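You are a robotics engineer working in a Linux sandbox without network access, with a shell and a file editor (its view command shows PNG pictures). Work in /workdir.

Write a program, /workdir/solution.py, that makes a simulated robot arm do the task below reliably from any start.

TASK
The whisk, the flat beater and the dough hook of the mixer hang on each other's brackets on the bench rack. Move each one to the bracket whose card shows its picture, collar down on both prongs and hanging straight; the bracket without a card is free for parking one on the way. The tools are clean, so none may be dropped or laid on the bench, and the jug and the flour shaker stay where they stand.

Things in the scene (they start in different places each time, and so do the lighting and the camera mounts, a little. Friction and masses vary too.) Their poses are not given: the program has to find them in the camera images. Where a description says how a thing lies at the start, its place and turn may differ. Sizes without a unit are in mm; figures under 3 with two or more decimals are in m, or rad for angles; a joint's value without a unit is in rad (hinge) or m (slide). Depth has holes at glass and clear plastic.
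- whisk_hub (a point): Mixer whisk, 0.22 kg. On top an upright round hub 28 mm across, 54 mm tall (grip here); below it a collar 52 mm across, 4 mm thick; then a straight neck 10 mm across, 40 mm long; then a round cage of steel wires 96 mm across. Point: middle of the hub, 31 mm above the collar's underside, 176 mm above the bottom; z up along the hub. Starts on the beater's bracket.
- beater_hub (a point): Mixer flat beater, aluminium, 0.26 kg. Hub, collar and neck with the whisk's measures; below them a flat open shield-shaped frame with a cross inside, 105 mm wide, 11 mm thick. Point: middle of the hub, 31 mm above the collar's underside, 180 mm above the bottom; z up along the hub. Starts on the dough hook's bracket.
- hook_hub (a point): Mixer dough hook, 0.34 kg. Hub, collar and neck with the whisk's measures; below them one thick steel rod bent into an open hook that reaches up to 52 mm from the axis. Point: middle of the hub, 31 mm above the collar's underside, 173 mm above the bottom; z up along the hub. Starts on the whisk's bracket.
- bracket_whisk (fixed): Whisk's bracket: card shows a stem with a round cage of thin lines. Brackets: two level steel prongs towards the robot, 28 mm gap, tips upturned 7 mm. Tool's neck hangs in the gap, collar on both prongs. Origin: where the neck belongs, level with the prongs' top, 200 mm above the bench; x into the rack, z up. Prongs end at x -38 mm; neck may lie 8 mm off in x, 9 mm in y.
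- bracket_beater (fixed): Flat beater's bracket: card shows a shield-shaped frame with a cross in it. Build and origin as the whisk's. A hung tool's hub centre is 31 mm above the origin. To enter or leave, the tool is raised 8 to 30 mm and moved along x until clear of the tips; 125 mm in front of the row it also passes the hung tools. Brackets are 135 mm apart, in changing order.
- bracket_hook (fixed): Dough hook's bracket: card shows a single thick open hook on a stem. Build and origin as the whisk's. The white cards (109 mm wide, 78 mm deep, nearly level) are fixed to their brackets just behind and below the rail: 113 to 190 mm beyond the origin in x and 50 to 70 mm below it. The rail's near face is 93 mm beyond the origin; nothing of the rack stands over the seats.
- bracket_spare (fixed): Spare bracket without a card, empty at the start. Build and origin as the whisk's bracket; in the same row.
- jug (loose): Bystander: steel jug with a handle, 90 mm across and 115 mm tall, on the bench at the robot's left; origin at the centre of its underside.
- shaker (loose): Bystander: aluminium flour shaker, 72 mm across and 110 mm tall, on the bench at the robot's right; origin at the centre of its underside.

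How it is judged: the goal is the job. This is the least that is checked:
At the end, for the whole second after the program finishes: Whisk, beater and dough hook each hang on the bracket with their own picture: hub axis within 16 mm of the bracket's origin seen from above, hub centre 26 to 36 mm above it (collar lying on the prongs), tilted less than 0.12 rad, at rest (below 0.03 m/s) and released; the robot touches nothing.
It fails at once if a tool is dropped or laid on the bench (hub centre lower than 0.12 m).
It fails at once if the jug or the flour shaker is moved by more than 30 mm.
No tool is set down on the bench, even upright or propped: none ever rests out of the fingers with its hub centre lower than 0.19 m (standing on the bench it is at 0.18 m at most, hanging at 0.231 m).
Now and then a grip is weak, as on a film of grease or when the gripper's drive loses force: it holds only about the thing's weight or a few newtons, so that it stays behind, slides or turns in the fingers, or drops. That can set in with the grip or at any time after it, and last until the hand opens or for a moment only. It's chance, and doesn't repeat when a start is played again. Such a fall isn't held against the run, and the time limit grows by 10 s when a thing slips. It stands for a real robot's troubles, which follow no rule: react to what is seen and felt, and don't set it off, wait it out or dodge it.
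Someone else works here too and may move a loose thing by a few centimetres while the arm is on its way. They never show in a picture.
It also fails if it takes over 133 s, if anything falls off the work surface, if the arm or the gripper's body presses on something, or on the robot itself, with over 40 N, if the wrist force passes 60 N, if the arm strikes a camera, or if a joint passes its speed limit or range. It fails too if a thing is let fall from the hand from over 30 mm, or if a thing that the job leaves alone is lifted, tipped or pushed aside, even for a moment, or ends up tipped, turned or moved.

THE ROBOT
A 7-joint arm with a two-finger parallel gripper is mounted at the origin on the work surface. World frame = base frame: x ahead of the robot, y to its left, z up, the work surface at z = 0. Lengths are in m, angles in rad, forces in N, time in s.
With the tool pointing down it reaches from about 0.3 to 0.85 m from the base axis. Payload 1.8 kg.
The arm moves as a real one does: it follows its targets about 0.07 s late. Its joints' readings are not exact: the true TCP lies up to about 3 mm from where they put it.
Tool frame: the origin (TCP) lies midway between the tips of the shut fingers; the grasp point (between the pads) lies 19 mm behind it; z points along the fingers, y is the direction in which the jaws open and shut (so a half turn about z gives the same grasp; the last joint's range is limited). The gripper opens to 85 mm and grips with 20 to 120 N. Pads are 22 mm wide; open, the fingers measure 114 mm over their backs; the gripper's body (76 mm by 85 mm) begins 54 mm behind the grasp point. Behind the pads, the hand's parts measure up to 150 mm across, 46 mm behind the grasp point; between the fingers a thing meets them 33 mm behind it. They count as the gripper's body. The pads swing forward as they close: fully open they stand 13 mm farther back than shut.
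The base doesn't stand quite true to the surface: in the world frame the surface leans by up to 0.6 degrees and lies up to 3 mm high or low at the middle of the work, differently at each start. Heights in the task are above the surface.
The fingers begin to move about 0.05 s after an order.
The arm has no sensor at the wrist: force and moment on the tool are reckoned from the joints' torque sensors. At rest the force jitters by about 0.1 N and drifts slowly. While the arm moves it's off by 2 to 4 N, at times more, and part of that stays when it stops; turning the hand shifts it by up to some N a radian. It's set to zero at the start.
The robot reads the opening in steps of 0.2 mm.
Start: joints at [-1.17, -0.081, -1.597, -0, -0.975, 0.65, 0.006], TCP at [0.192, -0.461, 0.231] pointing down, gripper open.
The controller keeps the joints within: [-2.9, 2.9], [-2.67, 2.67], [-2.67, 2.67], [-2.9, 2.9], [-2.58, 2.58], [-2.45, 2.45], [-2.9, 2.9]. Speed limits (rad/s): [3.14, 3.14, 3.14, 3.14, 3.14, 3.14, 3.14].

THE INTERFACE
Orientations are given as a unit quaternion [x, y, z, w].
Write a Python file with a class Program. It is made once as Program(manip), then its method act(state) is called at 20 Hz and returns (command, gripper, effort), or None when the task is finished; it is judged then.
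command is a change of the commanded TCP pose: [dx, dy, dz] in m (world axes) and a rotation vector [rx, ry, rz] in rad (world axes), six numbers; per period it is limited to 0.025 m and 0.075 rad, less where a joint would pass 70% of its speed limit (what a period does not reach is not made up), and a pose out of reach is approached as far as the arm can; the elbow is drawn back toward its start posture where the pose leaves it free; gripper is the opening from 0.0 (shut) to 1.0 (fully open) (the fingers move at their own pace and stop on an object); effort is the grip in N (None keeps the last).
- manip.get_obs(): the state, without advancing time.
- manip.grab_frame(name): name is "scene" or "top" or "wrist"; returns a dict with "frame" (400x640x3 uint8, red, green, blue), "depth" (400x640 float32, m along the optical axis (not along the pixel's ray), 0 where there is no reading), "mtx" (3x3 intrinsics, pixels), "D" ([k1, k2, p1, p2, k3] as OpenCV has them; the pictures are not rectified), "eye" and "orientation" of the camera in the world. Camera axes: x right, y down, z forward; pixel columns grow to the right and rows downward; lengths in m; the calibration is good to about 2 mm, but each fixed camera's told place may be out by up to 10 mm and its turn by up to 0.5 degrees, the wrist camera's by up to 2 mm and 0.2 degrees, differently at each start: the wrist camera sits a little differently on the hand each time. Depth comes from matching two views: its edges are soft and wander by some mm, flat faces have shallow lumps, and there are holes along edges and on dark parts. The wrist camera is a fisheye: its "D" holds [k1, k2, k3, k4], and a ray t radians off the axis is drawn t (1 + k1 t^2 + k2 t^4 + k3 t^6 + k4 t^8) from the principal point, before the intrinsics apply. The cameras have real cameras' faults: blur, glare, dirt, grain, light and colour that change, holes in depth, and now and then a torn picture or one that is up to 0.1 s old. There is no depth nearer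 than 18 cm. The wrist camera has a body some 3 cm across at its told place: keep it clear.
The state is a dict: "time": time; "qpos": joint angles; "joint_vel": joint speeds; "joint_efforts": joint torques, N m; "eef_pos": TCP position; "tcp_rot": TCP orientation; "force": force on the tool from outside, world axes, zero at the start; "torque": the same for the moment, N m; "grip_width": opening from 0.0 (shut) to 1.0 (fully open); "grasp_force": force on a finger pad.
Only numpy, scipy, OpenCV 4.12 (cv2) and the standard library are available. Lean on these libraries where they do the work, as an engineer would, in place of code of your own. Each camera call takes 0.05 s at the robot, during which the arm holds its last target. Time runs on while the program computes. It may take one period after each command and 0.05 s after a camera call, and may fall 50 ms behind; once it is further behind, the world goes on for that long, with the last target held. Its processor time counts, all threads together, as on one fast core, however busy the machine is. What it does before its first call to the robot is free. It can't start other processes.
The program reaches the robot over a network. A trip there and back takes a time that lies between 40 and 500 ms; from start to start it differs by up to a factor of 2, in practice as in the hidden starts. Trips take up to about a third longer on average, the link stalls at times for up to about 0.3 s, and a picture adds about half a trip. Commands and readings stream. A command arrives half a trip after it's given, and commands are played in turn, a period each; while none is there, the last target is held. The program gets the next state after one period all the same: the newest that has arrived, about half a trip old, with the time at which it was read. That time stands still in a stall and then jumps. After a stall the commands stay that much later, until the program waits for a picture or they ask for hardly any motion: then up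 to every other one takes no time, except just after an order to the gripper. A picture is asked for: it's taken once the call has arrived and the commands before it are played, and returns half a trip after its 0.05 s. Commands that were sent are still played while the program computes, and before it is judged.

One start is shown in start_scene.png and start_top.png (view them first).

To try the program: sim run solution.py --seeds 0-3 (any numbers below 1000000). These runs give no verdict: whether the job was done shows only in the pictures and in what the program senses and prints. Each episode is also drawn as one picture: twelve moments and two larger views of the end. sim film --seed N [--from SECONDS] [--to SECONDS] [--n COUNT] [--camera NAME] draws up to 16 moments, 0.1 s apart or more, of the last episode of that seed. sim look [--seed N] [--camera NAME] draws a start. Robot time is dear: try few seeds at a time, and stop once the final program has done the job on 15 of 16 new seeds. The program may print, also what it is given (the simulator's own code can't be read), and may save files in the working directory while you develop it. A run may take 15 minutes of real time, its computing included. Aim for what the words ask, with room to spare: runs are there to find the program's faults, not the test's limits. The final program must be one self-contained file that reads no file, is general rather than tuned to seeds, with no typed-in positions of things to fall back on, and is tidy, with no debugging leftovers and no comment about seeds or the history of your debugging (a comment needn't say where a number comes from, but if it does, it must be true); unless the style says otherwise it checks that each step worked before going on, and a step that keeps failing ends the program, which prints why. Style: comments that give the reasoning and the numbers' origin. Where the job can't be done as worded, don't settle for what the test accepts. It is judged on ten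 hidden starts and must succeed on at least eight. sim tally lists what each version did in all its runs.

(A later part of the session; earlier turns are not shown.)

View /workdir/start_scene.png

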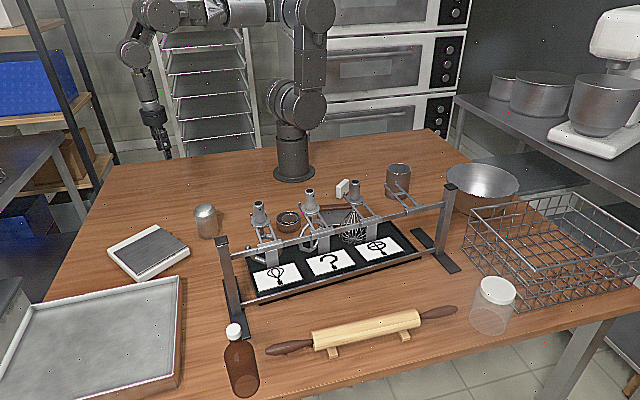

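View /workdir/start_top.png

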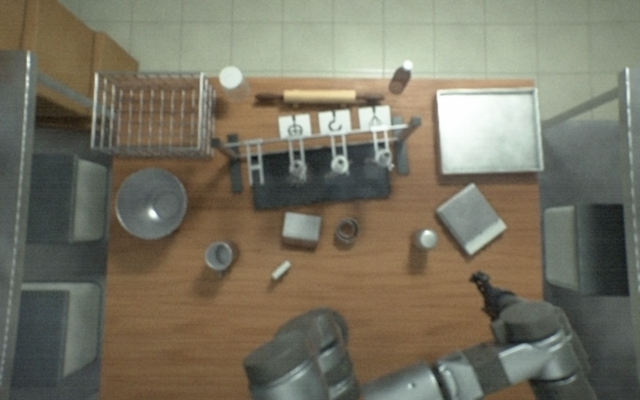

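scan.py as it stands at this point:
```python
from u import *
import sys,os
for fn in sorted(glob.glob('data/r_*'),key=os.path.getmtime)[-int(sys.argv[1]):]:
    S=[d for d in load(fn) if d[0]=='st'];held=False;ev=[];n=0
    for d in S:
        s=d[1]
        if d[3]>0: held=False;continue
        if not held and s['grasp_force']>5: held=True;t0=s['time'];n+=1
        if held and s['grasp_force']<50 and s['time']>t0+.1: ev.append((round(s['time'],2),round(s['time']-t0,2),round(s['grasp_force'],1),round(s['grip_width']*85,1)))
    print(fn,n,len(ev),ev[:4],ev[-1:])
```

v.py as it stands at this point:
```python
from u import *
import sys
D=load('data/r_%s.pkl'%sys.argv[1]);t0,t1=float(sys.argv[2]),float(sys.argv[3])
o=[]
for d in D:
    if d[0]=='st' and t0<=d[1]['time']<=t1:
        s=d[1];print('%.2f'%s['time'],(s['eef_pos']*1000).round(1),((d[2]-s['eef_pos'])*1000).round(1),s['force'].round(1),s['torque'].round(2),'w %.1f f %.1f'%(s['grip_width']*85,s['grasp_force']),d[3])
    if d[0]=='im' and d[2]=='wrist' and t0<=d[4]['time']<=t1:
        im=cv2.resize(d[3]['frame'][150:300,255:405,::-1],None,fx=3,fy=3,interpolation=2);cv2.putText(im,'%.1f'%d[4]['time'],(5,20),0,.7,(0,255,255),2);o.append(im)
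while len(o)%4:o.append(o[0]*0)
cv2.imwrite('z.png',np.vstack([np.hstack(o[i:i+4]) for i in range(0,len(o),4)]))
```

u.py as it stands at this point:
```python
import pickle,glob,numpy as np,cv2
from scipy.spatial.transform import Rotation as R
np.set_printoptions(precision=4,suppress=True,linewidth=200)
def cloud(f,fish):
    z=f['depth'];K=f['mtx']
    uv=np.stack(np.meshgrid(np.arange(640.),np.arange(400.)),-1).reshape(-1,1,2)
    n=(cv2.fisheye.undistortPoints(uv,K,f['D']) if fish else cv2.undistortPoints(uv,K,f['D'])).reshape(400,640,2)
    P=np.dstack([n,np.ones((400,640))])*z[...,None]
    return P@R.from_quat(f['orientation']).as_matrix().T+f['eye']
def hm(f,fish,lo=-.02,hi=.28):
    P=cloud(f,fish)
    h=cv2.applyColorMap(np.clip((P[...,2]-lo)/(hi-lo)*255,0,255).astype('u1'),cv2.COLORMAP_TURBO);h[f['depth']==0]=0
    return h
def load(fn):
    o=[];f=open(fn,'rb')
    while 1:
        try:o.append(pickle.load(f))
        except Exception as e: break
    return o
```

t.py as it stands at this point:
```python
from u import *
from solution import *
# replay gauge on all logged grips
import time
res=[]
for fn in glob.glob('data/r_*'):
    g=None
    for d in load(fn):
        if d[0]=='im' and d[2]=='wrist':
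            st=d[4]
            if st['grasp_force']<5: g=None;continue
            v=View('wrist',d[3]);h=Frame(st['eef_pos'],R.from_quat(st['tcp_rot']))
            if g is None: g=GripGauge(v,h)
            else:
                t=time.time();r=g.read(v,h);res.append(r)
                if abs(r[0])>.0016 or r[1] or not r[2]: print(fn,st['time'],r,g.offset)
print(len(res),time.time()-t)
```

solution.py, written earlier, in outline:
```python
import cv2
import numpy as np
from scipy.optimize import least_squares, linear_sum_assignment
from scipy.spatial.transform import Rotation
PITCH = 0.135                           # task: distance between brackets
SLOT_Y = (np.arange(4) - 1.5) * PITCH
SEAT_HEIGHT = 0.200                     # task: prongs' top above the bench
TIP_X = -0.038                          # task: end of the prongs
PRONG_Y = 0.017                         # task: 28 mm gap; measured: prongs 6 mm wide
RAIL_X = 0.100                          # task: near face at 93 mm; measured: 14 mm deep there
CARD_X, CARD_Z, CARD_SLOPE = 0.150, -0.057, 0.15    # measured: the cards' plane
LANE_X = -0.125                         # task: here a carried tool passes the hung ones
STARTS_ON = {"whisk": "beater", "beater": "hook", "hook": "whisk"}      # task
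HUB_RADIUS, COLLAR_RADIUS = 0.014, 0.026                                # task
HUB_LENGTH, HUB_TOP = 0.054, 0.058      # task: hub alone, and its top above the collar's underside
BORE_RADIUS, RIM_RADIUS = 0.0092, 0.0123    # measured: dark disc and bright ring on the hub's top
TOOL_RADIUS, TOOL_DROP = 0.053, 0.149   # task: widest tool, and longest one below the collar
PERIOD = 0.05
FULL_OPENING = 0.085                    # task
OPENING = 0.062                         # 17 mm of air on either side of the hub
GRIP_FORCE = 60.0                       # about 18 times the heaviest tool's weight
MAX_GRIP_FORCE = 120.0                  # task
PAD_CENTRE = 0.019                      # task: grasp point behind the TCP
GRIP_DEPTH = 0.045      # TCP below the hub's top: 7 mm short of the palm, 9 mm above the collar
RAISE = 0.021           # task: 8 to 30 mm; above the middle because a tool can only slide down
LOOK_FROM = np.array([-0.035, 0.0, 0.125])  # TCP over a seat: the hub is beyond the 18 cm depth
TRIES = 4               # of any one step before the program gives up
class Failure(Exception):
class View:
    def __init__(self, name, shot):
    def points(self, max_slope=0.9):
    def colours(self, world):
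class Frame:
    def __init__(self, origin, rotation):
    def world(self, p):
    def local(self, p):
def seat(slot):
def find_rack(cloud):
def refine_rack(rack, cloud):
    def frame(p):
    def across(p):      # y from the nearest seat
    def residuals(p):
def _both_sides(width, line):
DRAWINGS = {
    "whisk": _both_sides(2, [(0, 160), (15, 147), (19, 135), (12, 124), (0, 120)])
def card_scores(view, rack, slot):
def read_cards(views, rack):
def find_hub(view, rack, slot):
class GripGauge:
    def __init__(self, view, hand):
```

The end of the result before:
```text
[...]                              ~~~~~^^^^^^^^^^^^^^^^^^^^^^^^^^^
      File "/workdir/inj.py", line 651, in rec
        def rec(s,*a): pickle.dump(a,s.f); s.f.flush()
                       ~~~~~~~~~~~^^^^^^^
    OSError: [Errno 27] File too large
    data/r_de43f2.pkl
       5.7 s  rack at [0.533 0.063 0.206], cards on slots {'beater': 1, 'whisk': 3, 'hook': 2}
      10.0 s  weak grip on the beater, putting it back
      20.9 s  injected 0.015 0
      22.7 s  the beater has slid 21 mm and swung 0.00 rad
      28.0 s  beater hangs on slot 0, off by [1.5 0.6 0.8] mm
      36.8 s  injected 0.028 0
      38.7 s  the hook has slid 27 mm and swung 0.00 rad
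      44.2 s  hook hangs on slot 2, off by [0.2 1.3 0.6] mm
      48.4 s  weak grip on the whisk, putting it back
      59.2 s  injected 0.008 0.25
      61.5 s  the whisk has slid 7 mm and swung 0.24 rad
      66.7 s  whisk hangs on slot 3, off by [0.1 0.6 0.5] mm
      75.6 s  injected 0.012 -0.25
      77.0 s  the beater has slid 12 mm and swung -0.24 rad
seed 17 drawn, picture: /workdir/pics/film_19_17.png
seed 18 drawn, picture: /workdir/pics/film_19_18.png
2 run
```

```bash
cd /workdir; python3 scan.py 2; python3 v.py 23a7dd 12.5 18 | cut -c1-130;  python3 v.py 23a7dd 9 22 >/dev/null; sim film --seed 17 --from 13.5 --to 17.5 --n 12
```

View /workdir/z.png

```text
data/r_23a7dd.pkl 2 17 [(13.17, 0.25, 18.4, 27.3), (13.22, 0.3, 16.2, 27.3), (13.27, 0.35, 15.6, 27.3), (13.32, 0.4, 15.6, 27.3)] [(13.97, 1.05, 38.1, 25.3)]
data/r_de43f2.pkl 10 58 [(9.14, 0.39, 46.4, 26.8), (9.19, 0.44, 43.5, 26.9), (9.24, 0.49, 43.0, 26.9), (9.29, 0.54, 43.0, 26.9)] [(47.73, 0.59, 17.4, 27.3)]
12.52 [563.2  20.3 230.8] [ 0.7 -1.3  1.1] [-1.  -0.6  0.4] [ 0.06 -0.16 -0.14] w 61.9 f 0.0 0.0
12.57 [563.4  20.3 231. ] [ 0.5 -1.2  0.9] [-0.7 -0.9  1. ] [ 0.01 -0.15 -0.12] w 61.9 f 0.0 0.0
12.62 [563.5  20.3 231.2] [ 0.5 -1.2  0.7] [-1.2 -0.7  0.9] [ 0.04 -0.19 -0.15] w 61.9 f 0.0 0.0
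12.67 [563.6  20.1 231.3] [ 0.4 -1.   0.7] [-1.2 -1.3  0.5] [ 0.1  -0.22 -0.17] w 57.3 f 0.0 0.0
12.72 [563.6  20.  231.2] [ 0.4 -1.   0.7] [-1.6 -1.   0.6] [ 0.1  -0.27 -0.22] w 50.1 f 0.0 0.0
12.77 [563.6  20.  231.2] [ 0.4 -0.9  0.7] [-1.4 -1.   0.5] [ 0.09 -0.26 -0.21] w 42.7 f 0.0 0.0
12.82 [563.6  20.  231.2] [ 0.4 -0.9  0.7] [-1.5 -1.1  0.5] [ 0.14 -0.25 -0.18] w 35.2 f 0.0 0.0
12.87 [563.6  20.  231.2] [ 0.4 -0.9  0.7] [-1.3 -1.   1.1] [ 0.29 -0.25 -0.18] w 27.7 f 1.4 0.0
12.92 [564.   19.9 231.8] [-0.  -0.8  0.1] [-0.3 -1.3 -1. ] [ 0.12 -0.36 -0.17] w 26.2 f 59.4 0.0
12.97 [563.7  19.9 231.5] [ 0.3 -0.9  0.4] [-1.2 -0.9 -0.6] [ 0.12 -0.29 -0.22] w 26.2 f 60.0 0.0
13.02 [563.6  19.9 231.5] [ 0.4 -0.8  0.4] [-1.2 -1.6 -0.1] [ 0.17 -0.29 -0.18] w 26.2 f 59.9 0.0
13.07 [563.5  19.9 231.5] [ 0.4 -0.9  0.6] [-1.4 -1.2  1.1] [ 0.16 -0.2  -0.16] w 26.2 f 59.9 0.0
13.12 [563.6  19.9 231.5] [ 0.4 -0.9  1.3] [-1.3 -1.6  0.8] [ 0.17 -0.2  -0.14] w 26.2 f 59.9 0.0
13.17 [563.5  20.  231.3] [ 0.5 -0.9  3.3] [-0.8 -1.4  0.9] [ 0.11 -0.25 -0.13] w 27.3 f 18.4 0.0
13.22 [563.4  20.  231.3] [ 0.6 -0.9  6. ] [-1.1 -1.5  0.2] [ 0.08 -0.22 -0.13] w 27.3 f 16.2 0.0
13.27 [563.2  19.9 231.3] [ 0.7 -0.9  9.3] [-1.2 -1.7  0.3] [ 0.09 -0.22 -0.15] w 27.3 f 15.6 0.0
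13.32 [563.2  19.9 231.3] [ 0.8 -1.  12.8] [-0.9 -2.  -0.5] [ 0.2  -0.28 -0.12] w 27.3 f 15.6 0.0
13.37 [562.5  19.9 231.8] [ 1.4 -1.  15.7] [-0.5 -1.8 -0.9] [ 0.25 -0.1   0.  ] w 27.3 f 15.4 0.0
13.42 [561.9  19.9 233.6] [ 2.  -1.  16.6] [-1.  -1.7 -2.4] [ 0.42 -0.18 -0.04] w 27.3 f 14.6 0.0
13.47 [562.2  19.9 237.1] [ 1.8 -1.  14.9] [-1.5 -1.1 -1.3] [ 0.07 -0.21 -0.17] w 27.3 f 13.0 0.0
13.52 [562.8  19.9 241.5] [ 1.1 -1.  11.3] [-1.3 -0.5 -1.8] [ 0.18 -0.23 -0.17] w 27.3 f 11.1 0.0
13.57 [563.6  19.9 245.9] [ 0.4 -1.   7. ] [-1.8 -1.1 -2. ] [ 0.44 -0.43 -0.27] w 27.3 f 9.1 0.0
13.62 [564.1  19.9 249.7] [-0.1 -1.   3.3] [-1.3 -1.4 -2.5] [ 0.58 -0.36 -0.17] w 26.9 f 12.5 0.0
13.67 [564.3  20.  252. ] [-0.6 -1.   0.9] [-1.2 -0.8 -2.2] [ 0.4  -0.31 -0.16] w 26.8 f 15.0 0.0
13.72 [564.2  19.9 253.1] [-2.4 -0.9 -0.2] [-0.9 -1.1 -1.8] [ 0.34 -0.24 -0.1 ] w 26.6 f 15.4 0.0
13.77 [564.2  19.9 253.2] [-6.8 -0.8 -0.3] [-0.8 -0.8  0.1] [ 0.36 -0.3  -0.14] w 26.6 f 15.5 0.0
13.82 [564.2  19.9 253.2] [-14.2  -0.6  -0.3] [-0.5 -0.8 -1.2] [ 0.39 -0.35 -0.13] w 26.6 f 15.5 0.0
13.87 [564.2  19.9 253.2] [-24.4  -0.3  -0.3] [-0.6 -1.1 -0.6] [ 0.41 -0.36 -0.14] w 26.6 f 15.5 0.0
13.92 [563.3  19.9 253.4] [-36.2   0.   -0.5] [-0.1 -0.9 -2.8] [ 0.49 -0.44 -0.16] w 26.6 f 15.4 0.0
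13.97 [560.4  19.7 254.1] [-47.6   0.6  -1.1] [ 0.8 -1.   3.9] [ 0.17 -0.32 -0.01] w 25.3 f 38.1 0.0
14.02 [555.5  19.5 254.8] [-57.7   1.3  -1.9] [ 3.2 -0.7 -0.5] [ 0.01 -0.11  0.18] w 21.1 f 118.1 0.0
14.07 [549.7  19.  255.4] [-66.7   2.2  -2.5] [ 8.1 -2.1  2. ] [-0.22 -1.22  0.16] w 21.1 f 117.9 0.0
14.12 [542.8  18.4 257. ] [-73.4   3.2  -4.1] [11.2 -3.  -0.1] [-0.42 -2.38  0.14] w 21.1 f 118.0 0.0
14.17 [534.6  18.5 258.3] [-76.7   3.4  -5.4] [16.6 -2.8 -3.7] [-0.44 -3.77  0.1 ] w 21.1 f 118.2 0.0
14.22 [521.6  19.2 259.1] [-72.6   3.   -6.2] [16.7  0.2 -2.2] [-0.36 -3.59 -0.11] w 21.0 f 118.3 0.0
14.27 [506.3  19.5 259.4] [-63.2   2.8  -6.5] [16.  -2.7 -4.2] [-0.51 -3.79 -0.  ] w 20.6 f 118.2 0.0
14.32 [497.5  20.1 261.8] [-57.5   2.3  -8.9] [23.7 -1.5  2.6] [ 0.29 -2.69  0.22] w 20.0 f 118.1 0.0
14.37 [465.2  20.1 259.7] [-26.1   2.4  -6.8] [-6.6 -1.5 -1.8] [-0.33  1.2   0.03] w 20.0 f 122.7 0.0
14.42 [446.9  20.6 256.3] [-7.9  1.8 -3.4] [-4.6 -0.7 -2.7] [0.18 1.12 0.27] w 20.0 f 126.3 0.0
14.47 [441.3  20.5 255.9] [-2.3  1.9 -3. ] [-1.6 -0.3 -2.8] [-0.08  0.47  0.18] w 20.0 f 125.8 0.0
14.52 [440.3  21.  257.6] [-1.3  1.5 -4.6] [ 0.4 -1.  -1.3] [0.24 0.19 0.21] w 20.0 f 125.7 0.0
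14.57 [439.9  21.3 258. ] [-0.9  1.2 -5. ] [-0.  -2.3 -1.1] [0.46 0.12 0.2 ] w 20.0 f 125.7 0.0
14.62 [439.6  21.5 256.6] [-0.6  0.9 -3.7] [-0.3 -1.6 -1.1] [ 0.2  -0.02  0.01] w 20.0 f 125.8 0.0
14.88 [438.8  22.9 253.5] [ 0.2 -0.5 -0.6] [-1.   0.6 -1.6] [-0.2  -0.14 -0.22] w 20.0 f 125.9 0.0
14.93 [438.7  23.1 253.1] [ 0.3 -0.6 -0.2] [-1.   0.1 -1.5] [-0.15 -0.14 -0.2 ] w 20.0 f 125.8 0.0
14.98 [438.5  23.2 252.8] [ 0.5 -0.7  0.1] [-0.9 -0.2 -1.1] [-0.16 -0.08 -0.16] w 20.0 f 125.8 0.062
15.24 [438.6  23.4 252.3] [ 0.4 -1.   0.6] [-0.3 -0.  -1. ] [-0.18  0.01 -0.07] w 20.0 f 125.8 0.062
15.29 [438.5  23.4 252.3] [ 0.5 -1.   0.7] [-0.5  0.2 -1.1] [-0.18  0.01 -0.08] w 20.0 f 125.8 0.062
15.34 [438.5  23.4 252.2] [ 0.5 -1.   0.7] [-0.4 -0.3 -1.1] [-0.14 -0.   -0.07] w 20.0 f 125.8 0.062
15.39 [438.5  23.4 252.2] [ 0.5 -1.   0.7] [-0.4 -0.2 -0.8] [-0.11 -0.02 -0.05] w 26.0 f 13.5 0.062
15.44 [438.8  23.4 252.5] [ 0.3 -1.   0.5] [-0.7 -0.3  0.3] [ 0.09 -0.16 -0.12] w 33.3 f 0.0 0.062
15.49 [438.9  23.4 252.7] [ 0.1 -1.   0.2] [-1.4 -0.5  0.8] [ 0.06 -0.28 -0.23] w 40.8 f 0.0 0.062
15.54 [438.8  23.4 252.5] [ 0.2 -1.   0.4] [-1.4 -0.   0.8] [-0.07 -0.25 -0.24] w 48.1 f 0.0 0.062
15.59 [438.7  23.4 252.3] [ 0.3 -0.9  1. ] [-1.3 -0.6  0.4] [ 0.01 -0.22 -0.2 ] w 55.6 f 0.0 0.062
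15.64 [439.   23.4 252.6] [ 0.1 -1.   3. ] [-0.9 -0.7  0.9] [ 0.07 -0.18 -0.13] w 61.6 f 0.0 0.062
15.69 [439.   23.4 252.7] [-0. -1.  8.] [-1.1 -1.1  0.8] [ 0.08 -0.2  -0.16] w 61.9 f 0.0 0.062
15.74 [438.9  23.4 252.4] [ 0.2 -1.1 16.2] [-1.5 -0.8  0.7] [ 0.02 -0.24 -0.22] w 61.9 f 0.0 0.062
15.79 [438.7  23.4 252.4] [ 0.3 -1.2 26.5] [-1.1 -0.7  1. ] [-0.05 -0.22 -0.21] w 61.9 f 0.0 0.062
15.84 [438.4  23.4 252.5] [ 0.6 -1.2 37.9] [-0.6 -0.7  1. ] [-0.05 -0.13 -0.11] w 61.9 f 0.0 0.062
15.89 [436.6  23.4 253.3] [ 2.4 -1.4 48.7] [-1.2 -1.  -0.6] [ 0.09 -0.26 -0.19] w 61.9 f 0.0 0.062
15.94 [434.5  23.3 258.1] [ 4.6 -1.3 54.3] [-2.6 -2.1 -2.1] [ 0.33 -0.33 -0.25] w 61.9 f 0.0 0.062
15.99 [435.   23.3 268.3] [ 4.3 -1.3 52.3] [-2.5 -0.  -1.5] [ 0.17 -0.48 -0.41] w 61.9 f 0.0 0.062
16.04 [436.8  23.3 281. ] [ 4.4 -1.5 45. ] [-0.4 -1.  -0.2] [ 0.28 -0.23 -0.1 ] w 61.9 f 0.0 0.062
16.09 [437.7  23.3 293.6] [ 8.1 -1.7 34.8] [-0.1 -0.8 -0.8] [ 0.32 -0.15 -0.03] w 61.9 f 0.0 0.062
16.14 [438.1  23.3 305.7] [15.2 -2.1 23.2] [-1.2  0.6 -0.6] [ 0.2  -0.32 -0.24] w 61.9 f 0.0 0.062
16.19 [438.9  23.3 316. ] [24.6 -2.5 12.9] [-1.5 -0.1 -0.3] [ 0.28 -0.37 -0.27] w 61.9 f 0.0 0.062
16.24 [440.2  23.4 323.6] [35.3 -3.1  5.3] [-1.2 -0.4  0.7] [ 0.21 -0.1  -0.08] w 61.9 f 0.0 0.062
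16.29 [442.6  23.5 328. ] [45.6 -3.8  0.9] [-1.7 -0.3  1.4] [ 0.09 -0.22 -0.2 ] w 61.9 f 0.0 0.062
16.34 [446.4  23.7 329.3] [54.1 -4.5 -0.4] [-3.  -0.3  1.5] [-0.14 -0.03 -0.19] w 61.9 f 0.0 0.062
16.39 [454.8  24.  328.6] [56.7 -5.3  0.3] [-3.9 -1.   1.8] [ 0.01 -0.39 -0.43] w 61.9 f 0.0 0.062
16.44 [465.8  23.7 327.5] [54.1 -5.3  1.4] [-2.1 -1.2  0.8] [ 0.05 -0.2  -0.2 ] w 61.9 f 0.0 0.062
16.49 [478.4  23.3 326.4] [47.1 -5.2  2.5] [-1.5 -0.7  0.3] [ 0.09 -0.26 -0.21] w 61.9 f 0.0 0.062
16.54 [491.3  22.9 325.5] [37.  -4.9  3.4] [-2.9 -0.4  1. ] [-0.04 -0.65 -0.58] w 61.9 f 0.0 0.062
16.59 [503.2  22.3 324.4] [25.7 -4.4  4.5] [-0.5 -1.   1.1] [ 0.02 -0.27 -0.18] w 61.9 f 0.0 0.062
16.64 [513.1  22.  323.4] [15.8 -4.   5.5] [-0.3 -0.4  1.6] [-0.19 -0.33 -0.26] w 61.9 f 0.0 0.062
16.69 [520.2  21.6 322.6] [ 8.7 -3.7  6.3] [-0.7 -0.7  1.1] [-0.08 -0.42 -0.31] w 61.9 f 0.0 0.062
16.74 [524.2  21.4 322.3] [ 4.7 -3.5  6.6] [-0.5  0.5  0.8] [-0.25 -0.4  -0.34] w 61.9 f 0.0 0.062
16.79 [525.7  21.1 322.8] [ 3.2 -3.2  6.1] [-1.2 -0.8  0.2] [-0.01 -0.43 -0.35] w 61.9 f 0.0 0.062
16.84 [525.9  20.7 324.5] [ 3.  -2.8  4.4] [-2.1 -1.   0.1] [ 0.17 -0.35 -0.28] w 61.9 f 0.0 0.062
16.89 [526.8  20.5 325.8] [ 2.1 -2.6  3.1] [-1.  -0.4  0.7] [ 0.19 -0.3  -0.21] w 61.9 f 0.0 0.062
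16.94 [527.   20.1 325.4] [ 0.4 -0.8  1.5] [-0.4 -0.7  0.6] [-0.02 -0.11 -0.09] w 61.9 f 0.0 0.062
17.20 [527.6  19.  327. ] [-1.4  1.6  0.1] [-2.2  0.2 -0.1] [ 0.03 -0.43 -0.38] w 61.9 f 0.0 0.062
17.25 [527.7  18.9 327.3] [-3.8  4.2  0.3] [-2.1 -0.7 -0.1] [ 0.16 -0.42 -0.34] w 61.9 f 0.0 0.062
17.30 [528.   18.8 327.6] [-7.   7.4  0.4] [-1.8 -0.2 -0.3] [ 0.13 -0.42 -0.33] w 61.9 f 0.0 0.062
17.35 [528.   18.8 327.9] [-10.   10.6   0.6] [-1.8 -0.  -1.2] [ 0.22 -0.48 -0.36] w 61.9 f 0.0 0.062
17.40 [527.7  18.9 328.5] [-12.   13.    0.3] [-1.9 -0.3 -1.8] [ 0.23 -0.48 -0.36] w 61.9 f 0.0 0.062
17.45 [527.4  19.5 330.6] [-12.9  13.6  -1.6] [-0.4 -1.2 -1.1] [ 0.08 -0.4  -0.25] w 61.9 f 0.0 0.062
17.50 [526.   22.6 333. ] [-11.6  10.7  -4. ] [ 0.  -2.2  1.9] [ 0.13 -0.05  0.03] w 61.9 f 0.0 0.062
17.55 [522.9  26.7 334.2] [-8.5  6.7 -5.1] [-1.1 -0.3  1.1] [ 0.11 -0.2  -0.18] w 61.9 f 0.0 0.062
17.60 [519.4  29.5 334.2] [-5.1  3.9 -5.2] [-1.  -0.8  1.1] [ 0.1  -0.11 -0.1 ] w 61.9 f 0.0 0.062
17.65 [517.   31.7 333.7] [-2.6  1.7 -4.7] [-0.5  0.2  0.1] [0.03 0.09 0.03] w 61.9 f 0.0 0.062
17.70 [515.9  33.  333.1] [-1.5  0.4 -4.1] [-1.   0.3  0.9] [ 0.   -0.04 -0.09] w 61.9 f 0.0 0.062
17.75 [515.9  33.  332.3] [-1.5  0.4 -3.3] [ 0.5 -0.3  1.2] [-0.12  0.14  0.1 ] w 61.9 f 0.0 0.062
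17.80 [515.6  33.  331.6] [-0.5 -0.3  0. ] [-0.3 -0.8  1.4] [-0.19  0.05 -0.02] w 61.9 f 0.0 0.062
picture: /workdir/pics/part_0_17.png
```

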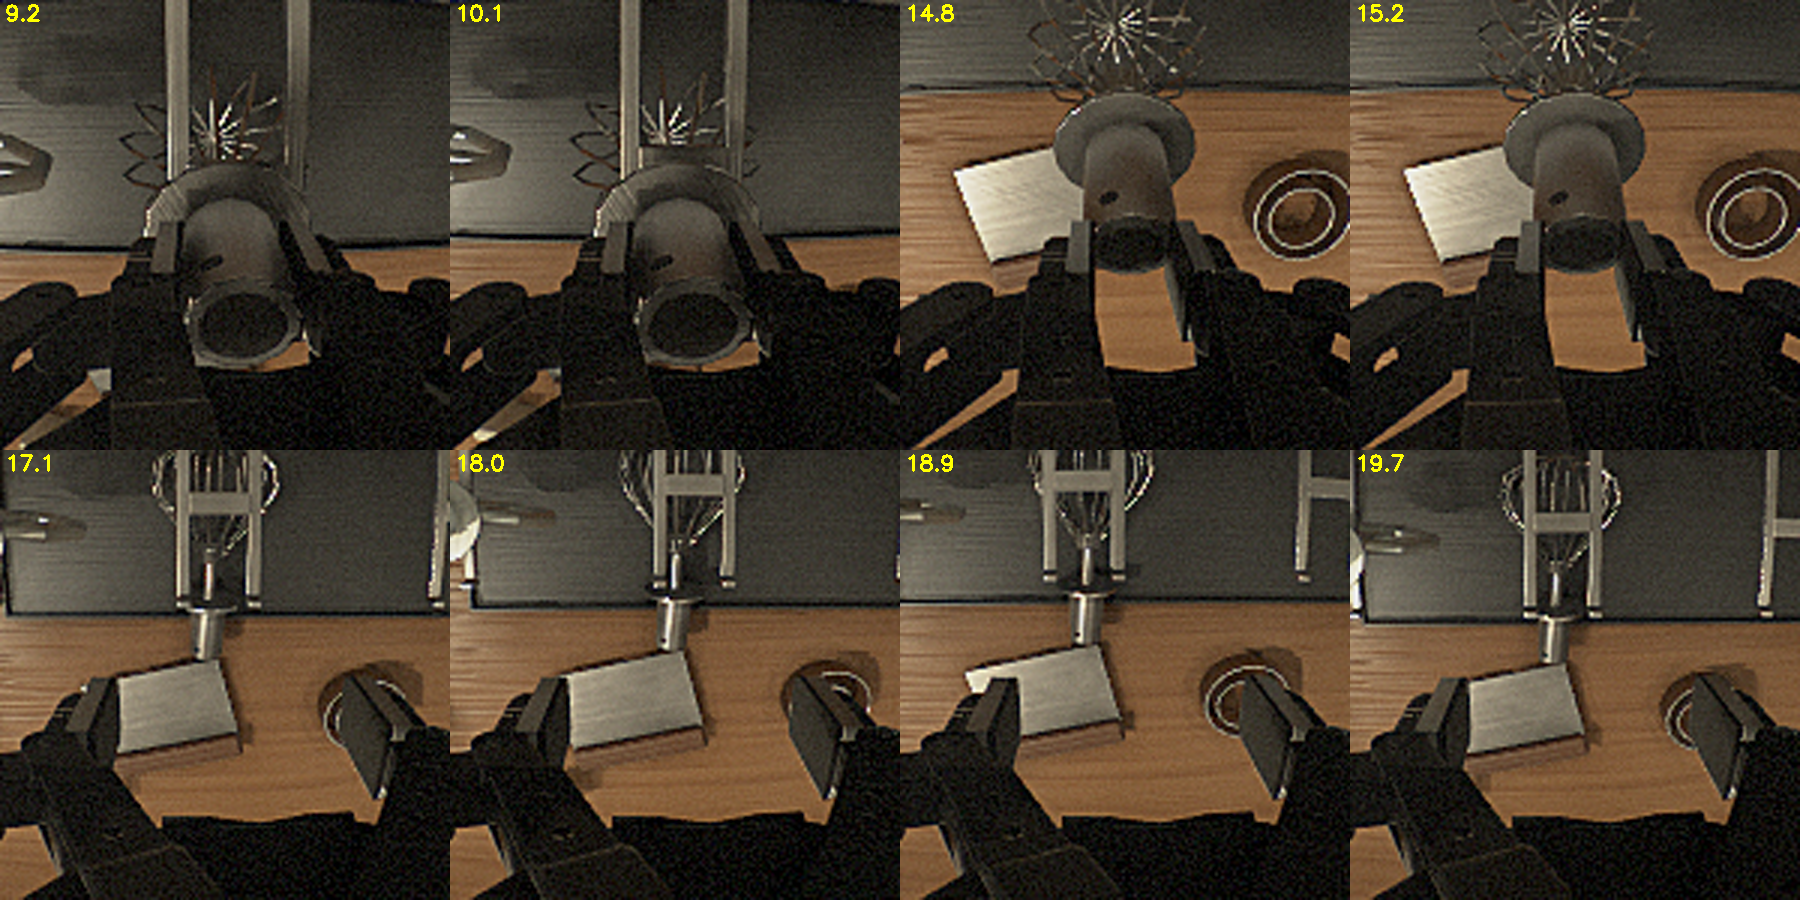

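```bash
cd /workdir; cat > scan.py <<'E'
from u import *
import sys,os
for fn in sorted(glob.glob('data/r_*'),key=os.path.getmtime)[-int(sys.argv[1]):]:
    S=[d for d in load(fn) if d[0]=='st'];G=[];held=False
    for d in S:
        s=d[1]
        if d[3]>0: held=False;continue
        if not held and s['grasp_force']>5: held=True;G.append([])
        if held: G[-1].append((s['time'],s['grasp_force'],s['grip_width']*85))
    print(fn,len(G),'grips')
    for g in G:
        g=np.array(g);w=g[(g[:,1]<52)&(g[:,0]>g[0,0]+.08)]
        if len(w): print('   at %.1f held %.1f weak %.2f..%.2f force %.1f width %.1f'%(g[0,0],g[-1,0]-g[0,0],w[0,0]-g[0,0],w[-1,0]-g[0,0],np.median(w[:,1]),g[-1,2]))
E
python3 scan.py 20; python3 v.py de43f2 8 28 >/dev/null
```

View /workdir/z.png

```text
data/r_065c70.pkl 4 grips
data/r_1cdd81.pkl 4 grips
data/r_f00113.pkl 4 grips
   at 19.8 held 7.0 weak 0.34..7.02 force 38.3 width 26.9
data/r_b942d0.pkl 5 grips
   at 9.1 held 3.1 weak 0.43..0.73 force 15.5 width 26.6
data/r_5d69fe.pkl 4 grips
data/r_91a364.pkl 4 grips
data/r_6c5e77.pkl 4 grips
data/r_035634.pkl 4 grips
data/r_65f130.pkl 4 grips
data/r_88c500.pkl 4 grips
data/r_30d6d0.pkl 1 grips
data/r_23a7dd.pkl 2 grips
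   at 12.9 held 2.0 weak 0.25..1.05 force 15.4 width 20.0
data/r_de43f2.pkl 10 grips
   at 8.8 held 3.3 weak 0.39..3.32 force 42.9 width 26.9
   at 19.4 held 6.9 weak 0.65..0.65 force 26.4 width 24.5
   at 47.1 held 3.1 weak 0.39..0.59 force 17.5 width 25.6
```

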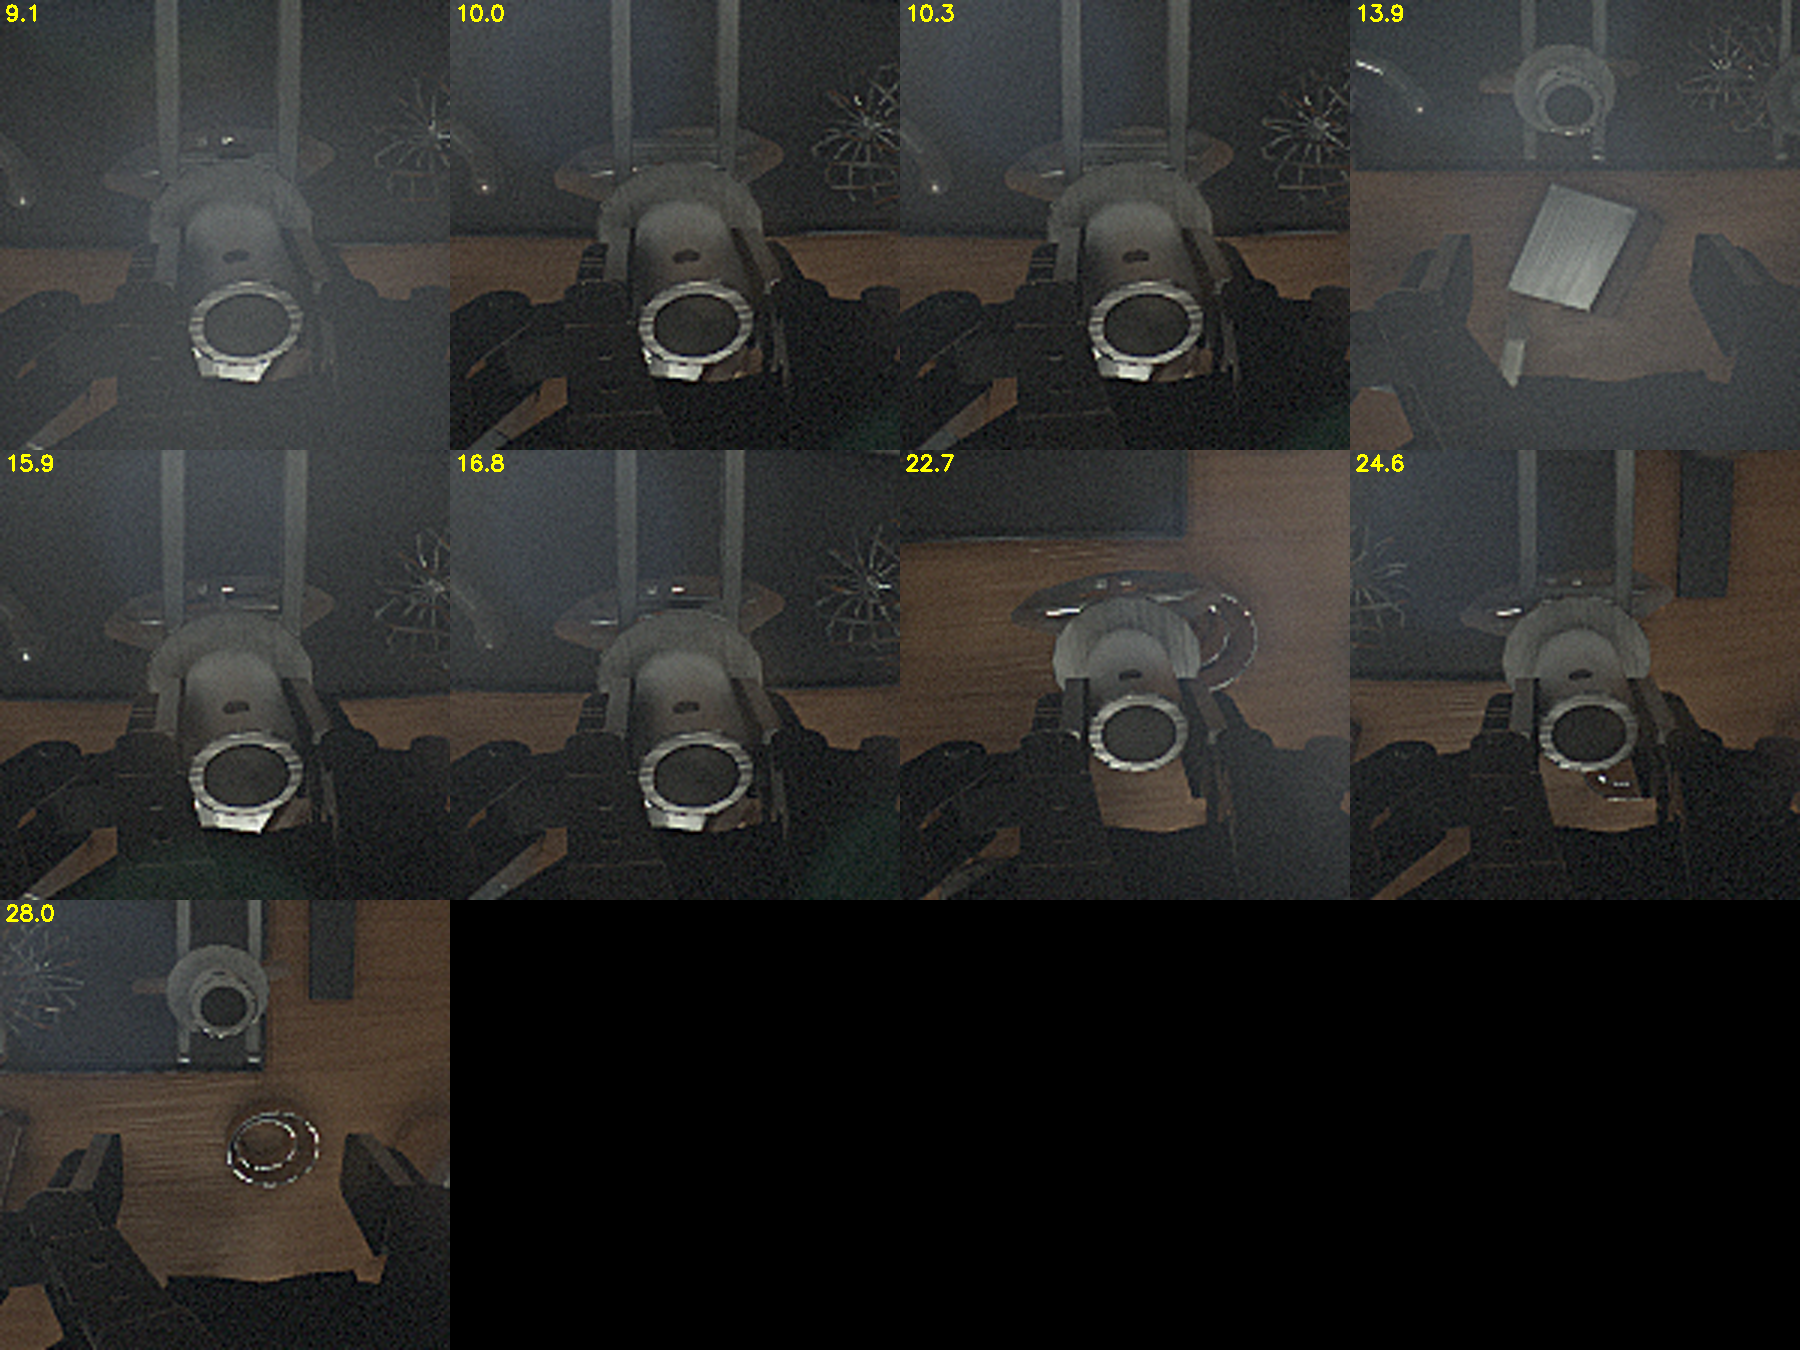

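```bash
cd /workdir; cat > t.py <<'E'
from u import *
from solution import *
o=[]
for n,ts in(('23a7dd',(9.2,14.8)),('de43f2',(15.9,22.7))):
    I=[d for d in load('data/r_%s.pkl'%n) if d[0]=='im' and d[2]=='wrist']
    def get(t):
        d=min(I,key=lambda d:abs(d[4]['time']-t));return View('wrist',d[3]),Frame(d[4]['eef_pos'],R.from_quat(d[4]['tcp_rot']))
    g=GripGauge(*get(ts[0]));v,h=get(ts[1]);print(g.offset,g.quality,g.read(v,h))
    for dx in(-.006,-.003,0,.003,.006,.009,.012):
        G=np.dstack(np.meshgrid(np.arange(0,.046,.001),np.arange(-.6,.61,.03))).reshape(-1,2)
        s=g._score(v,h,np.c_[np.tile(g.offset+[dx,0],(len(G),1)),G]);print(dx,G[s.argmax()],s.max())
    P=h.local(v.points());P=P[(abs(P[:,1])<.06)&(P[:,2]<.21)&(abs(P[:,0])<.12)]
    im=np.zeros((900,800,3),'u1');im[((P[:,2]+.05)*3000).astype(int),(P[:,0]*3000+400).astype(int)]=255
    sl,sw,_=g.read(v,h);a=np.array([np.sin(sw),np.cos(sw)]);c=np.array([g.offset[0],-.019])+a*(.032+sl);n=a[::-1]*[1,-1]
    px=lambda p:(int(p[0]*3000+400),int((p[1]+.05)*3000))
    cv2.line(im,px(c-.058*a),px(c+.145*a),(0,0,255));cv2.line(im,px(c-.026*n),px(c+.026*n),(0,0,255));o.append(cv2.dilate(im,np.ones((2,2))))
cv2.imwrite('z.png',np.hstack(o))
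E
python3 t.py
```

View /workdir/z.png

```text
[-0.001  -0.0005] 0.51305807 (np.float64(0.035), np.float64(0.3900000000000008), np.True_)
-0.006 [0.041 0.42 ] 0.47191015
-0.003 [0.039 0.39 ] 0.4937317
0 [0.035 0.39 ] 0.53265727
0.003 [0.033 0.33 ] 0.53071547
0.006 [0.029 0.3  ] 0.5221
0.009 [0.025 0.27 ] 0.48037946
0.012 [0.024 0.21 ] 0.49900258
[-0.0015  0.0005] 0.55663806 (np.float64(0.021000000000000026), np.float64(0.0), np.True_)
-0.006 [0.027 0.12 ] 0.50924456
-0.003 [ 0.027 -0.21 ] 0.5877522
0 [0.021 0.03 ] 0.6789412
0.003 [0.017 0.09 ] 0.6117241
0.006 [0.013 0.09 ] 0.49439105
0.009 [0.01 0.15] 0.39043146
0.012 [0.005 0.12 ] 0.31600493
```

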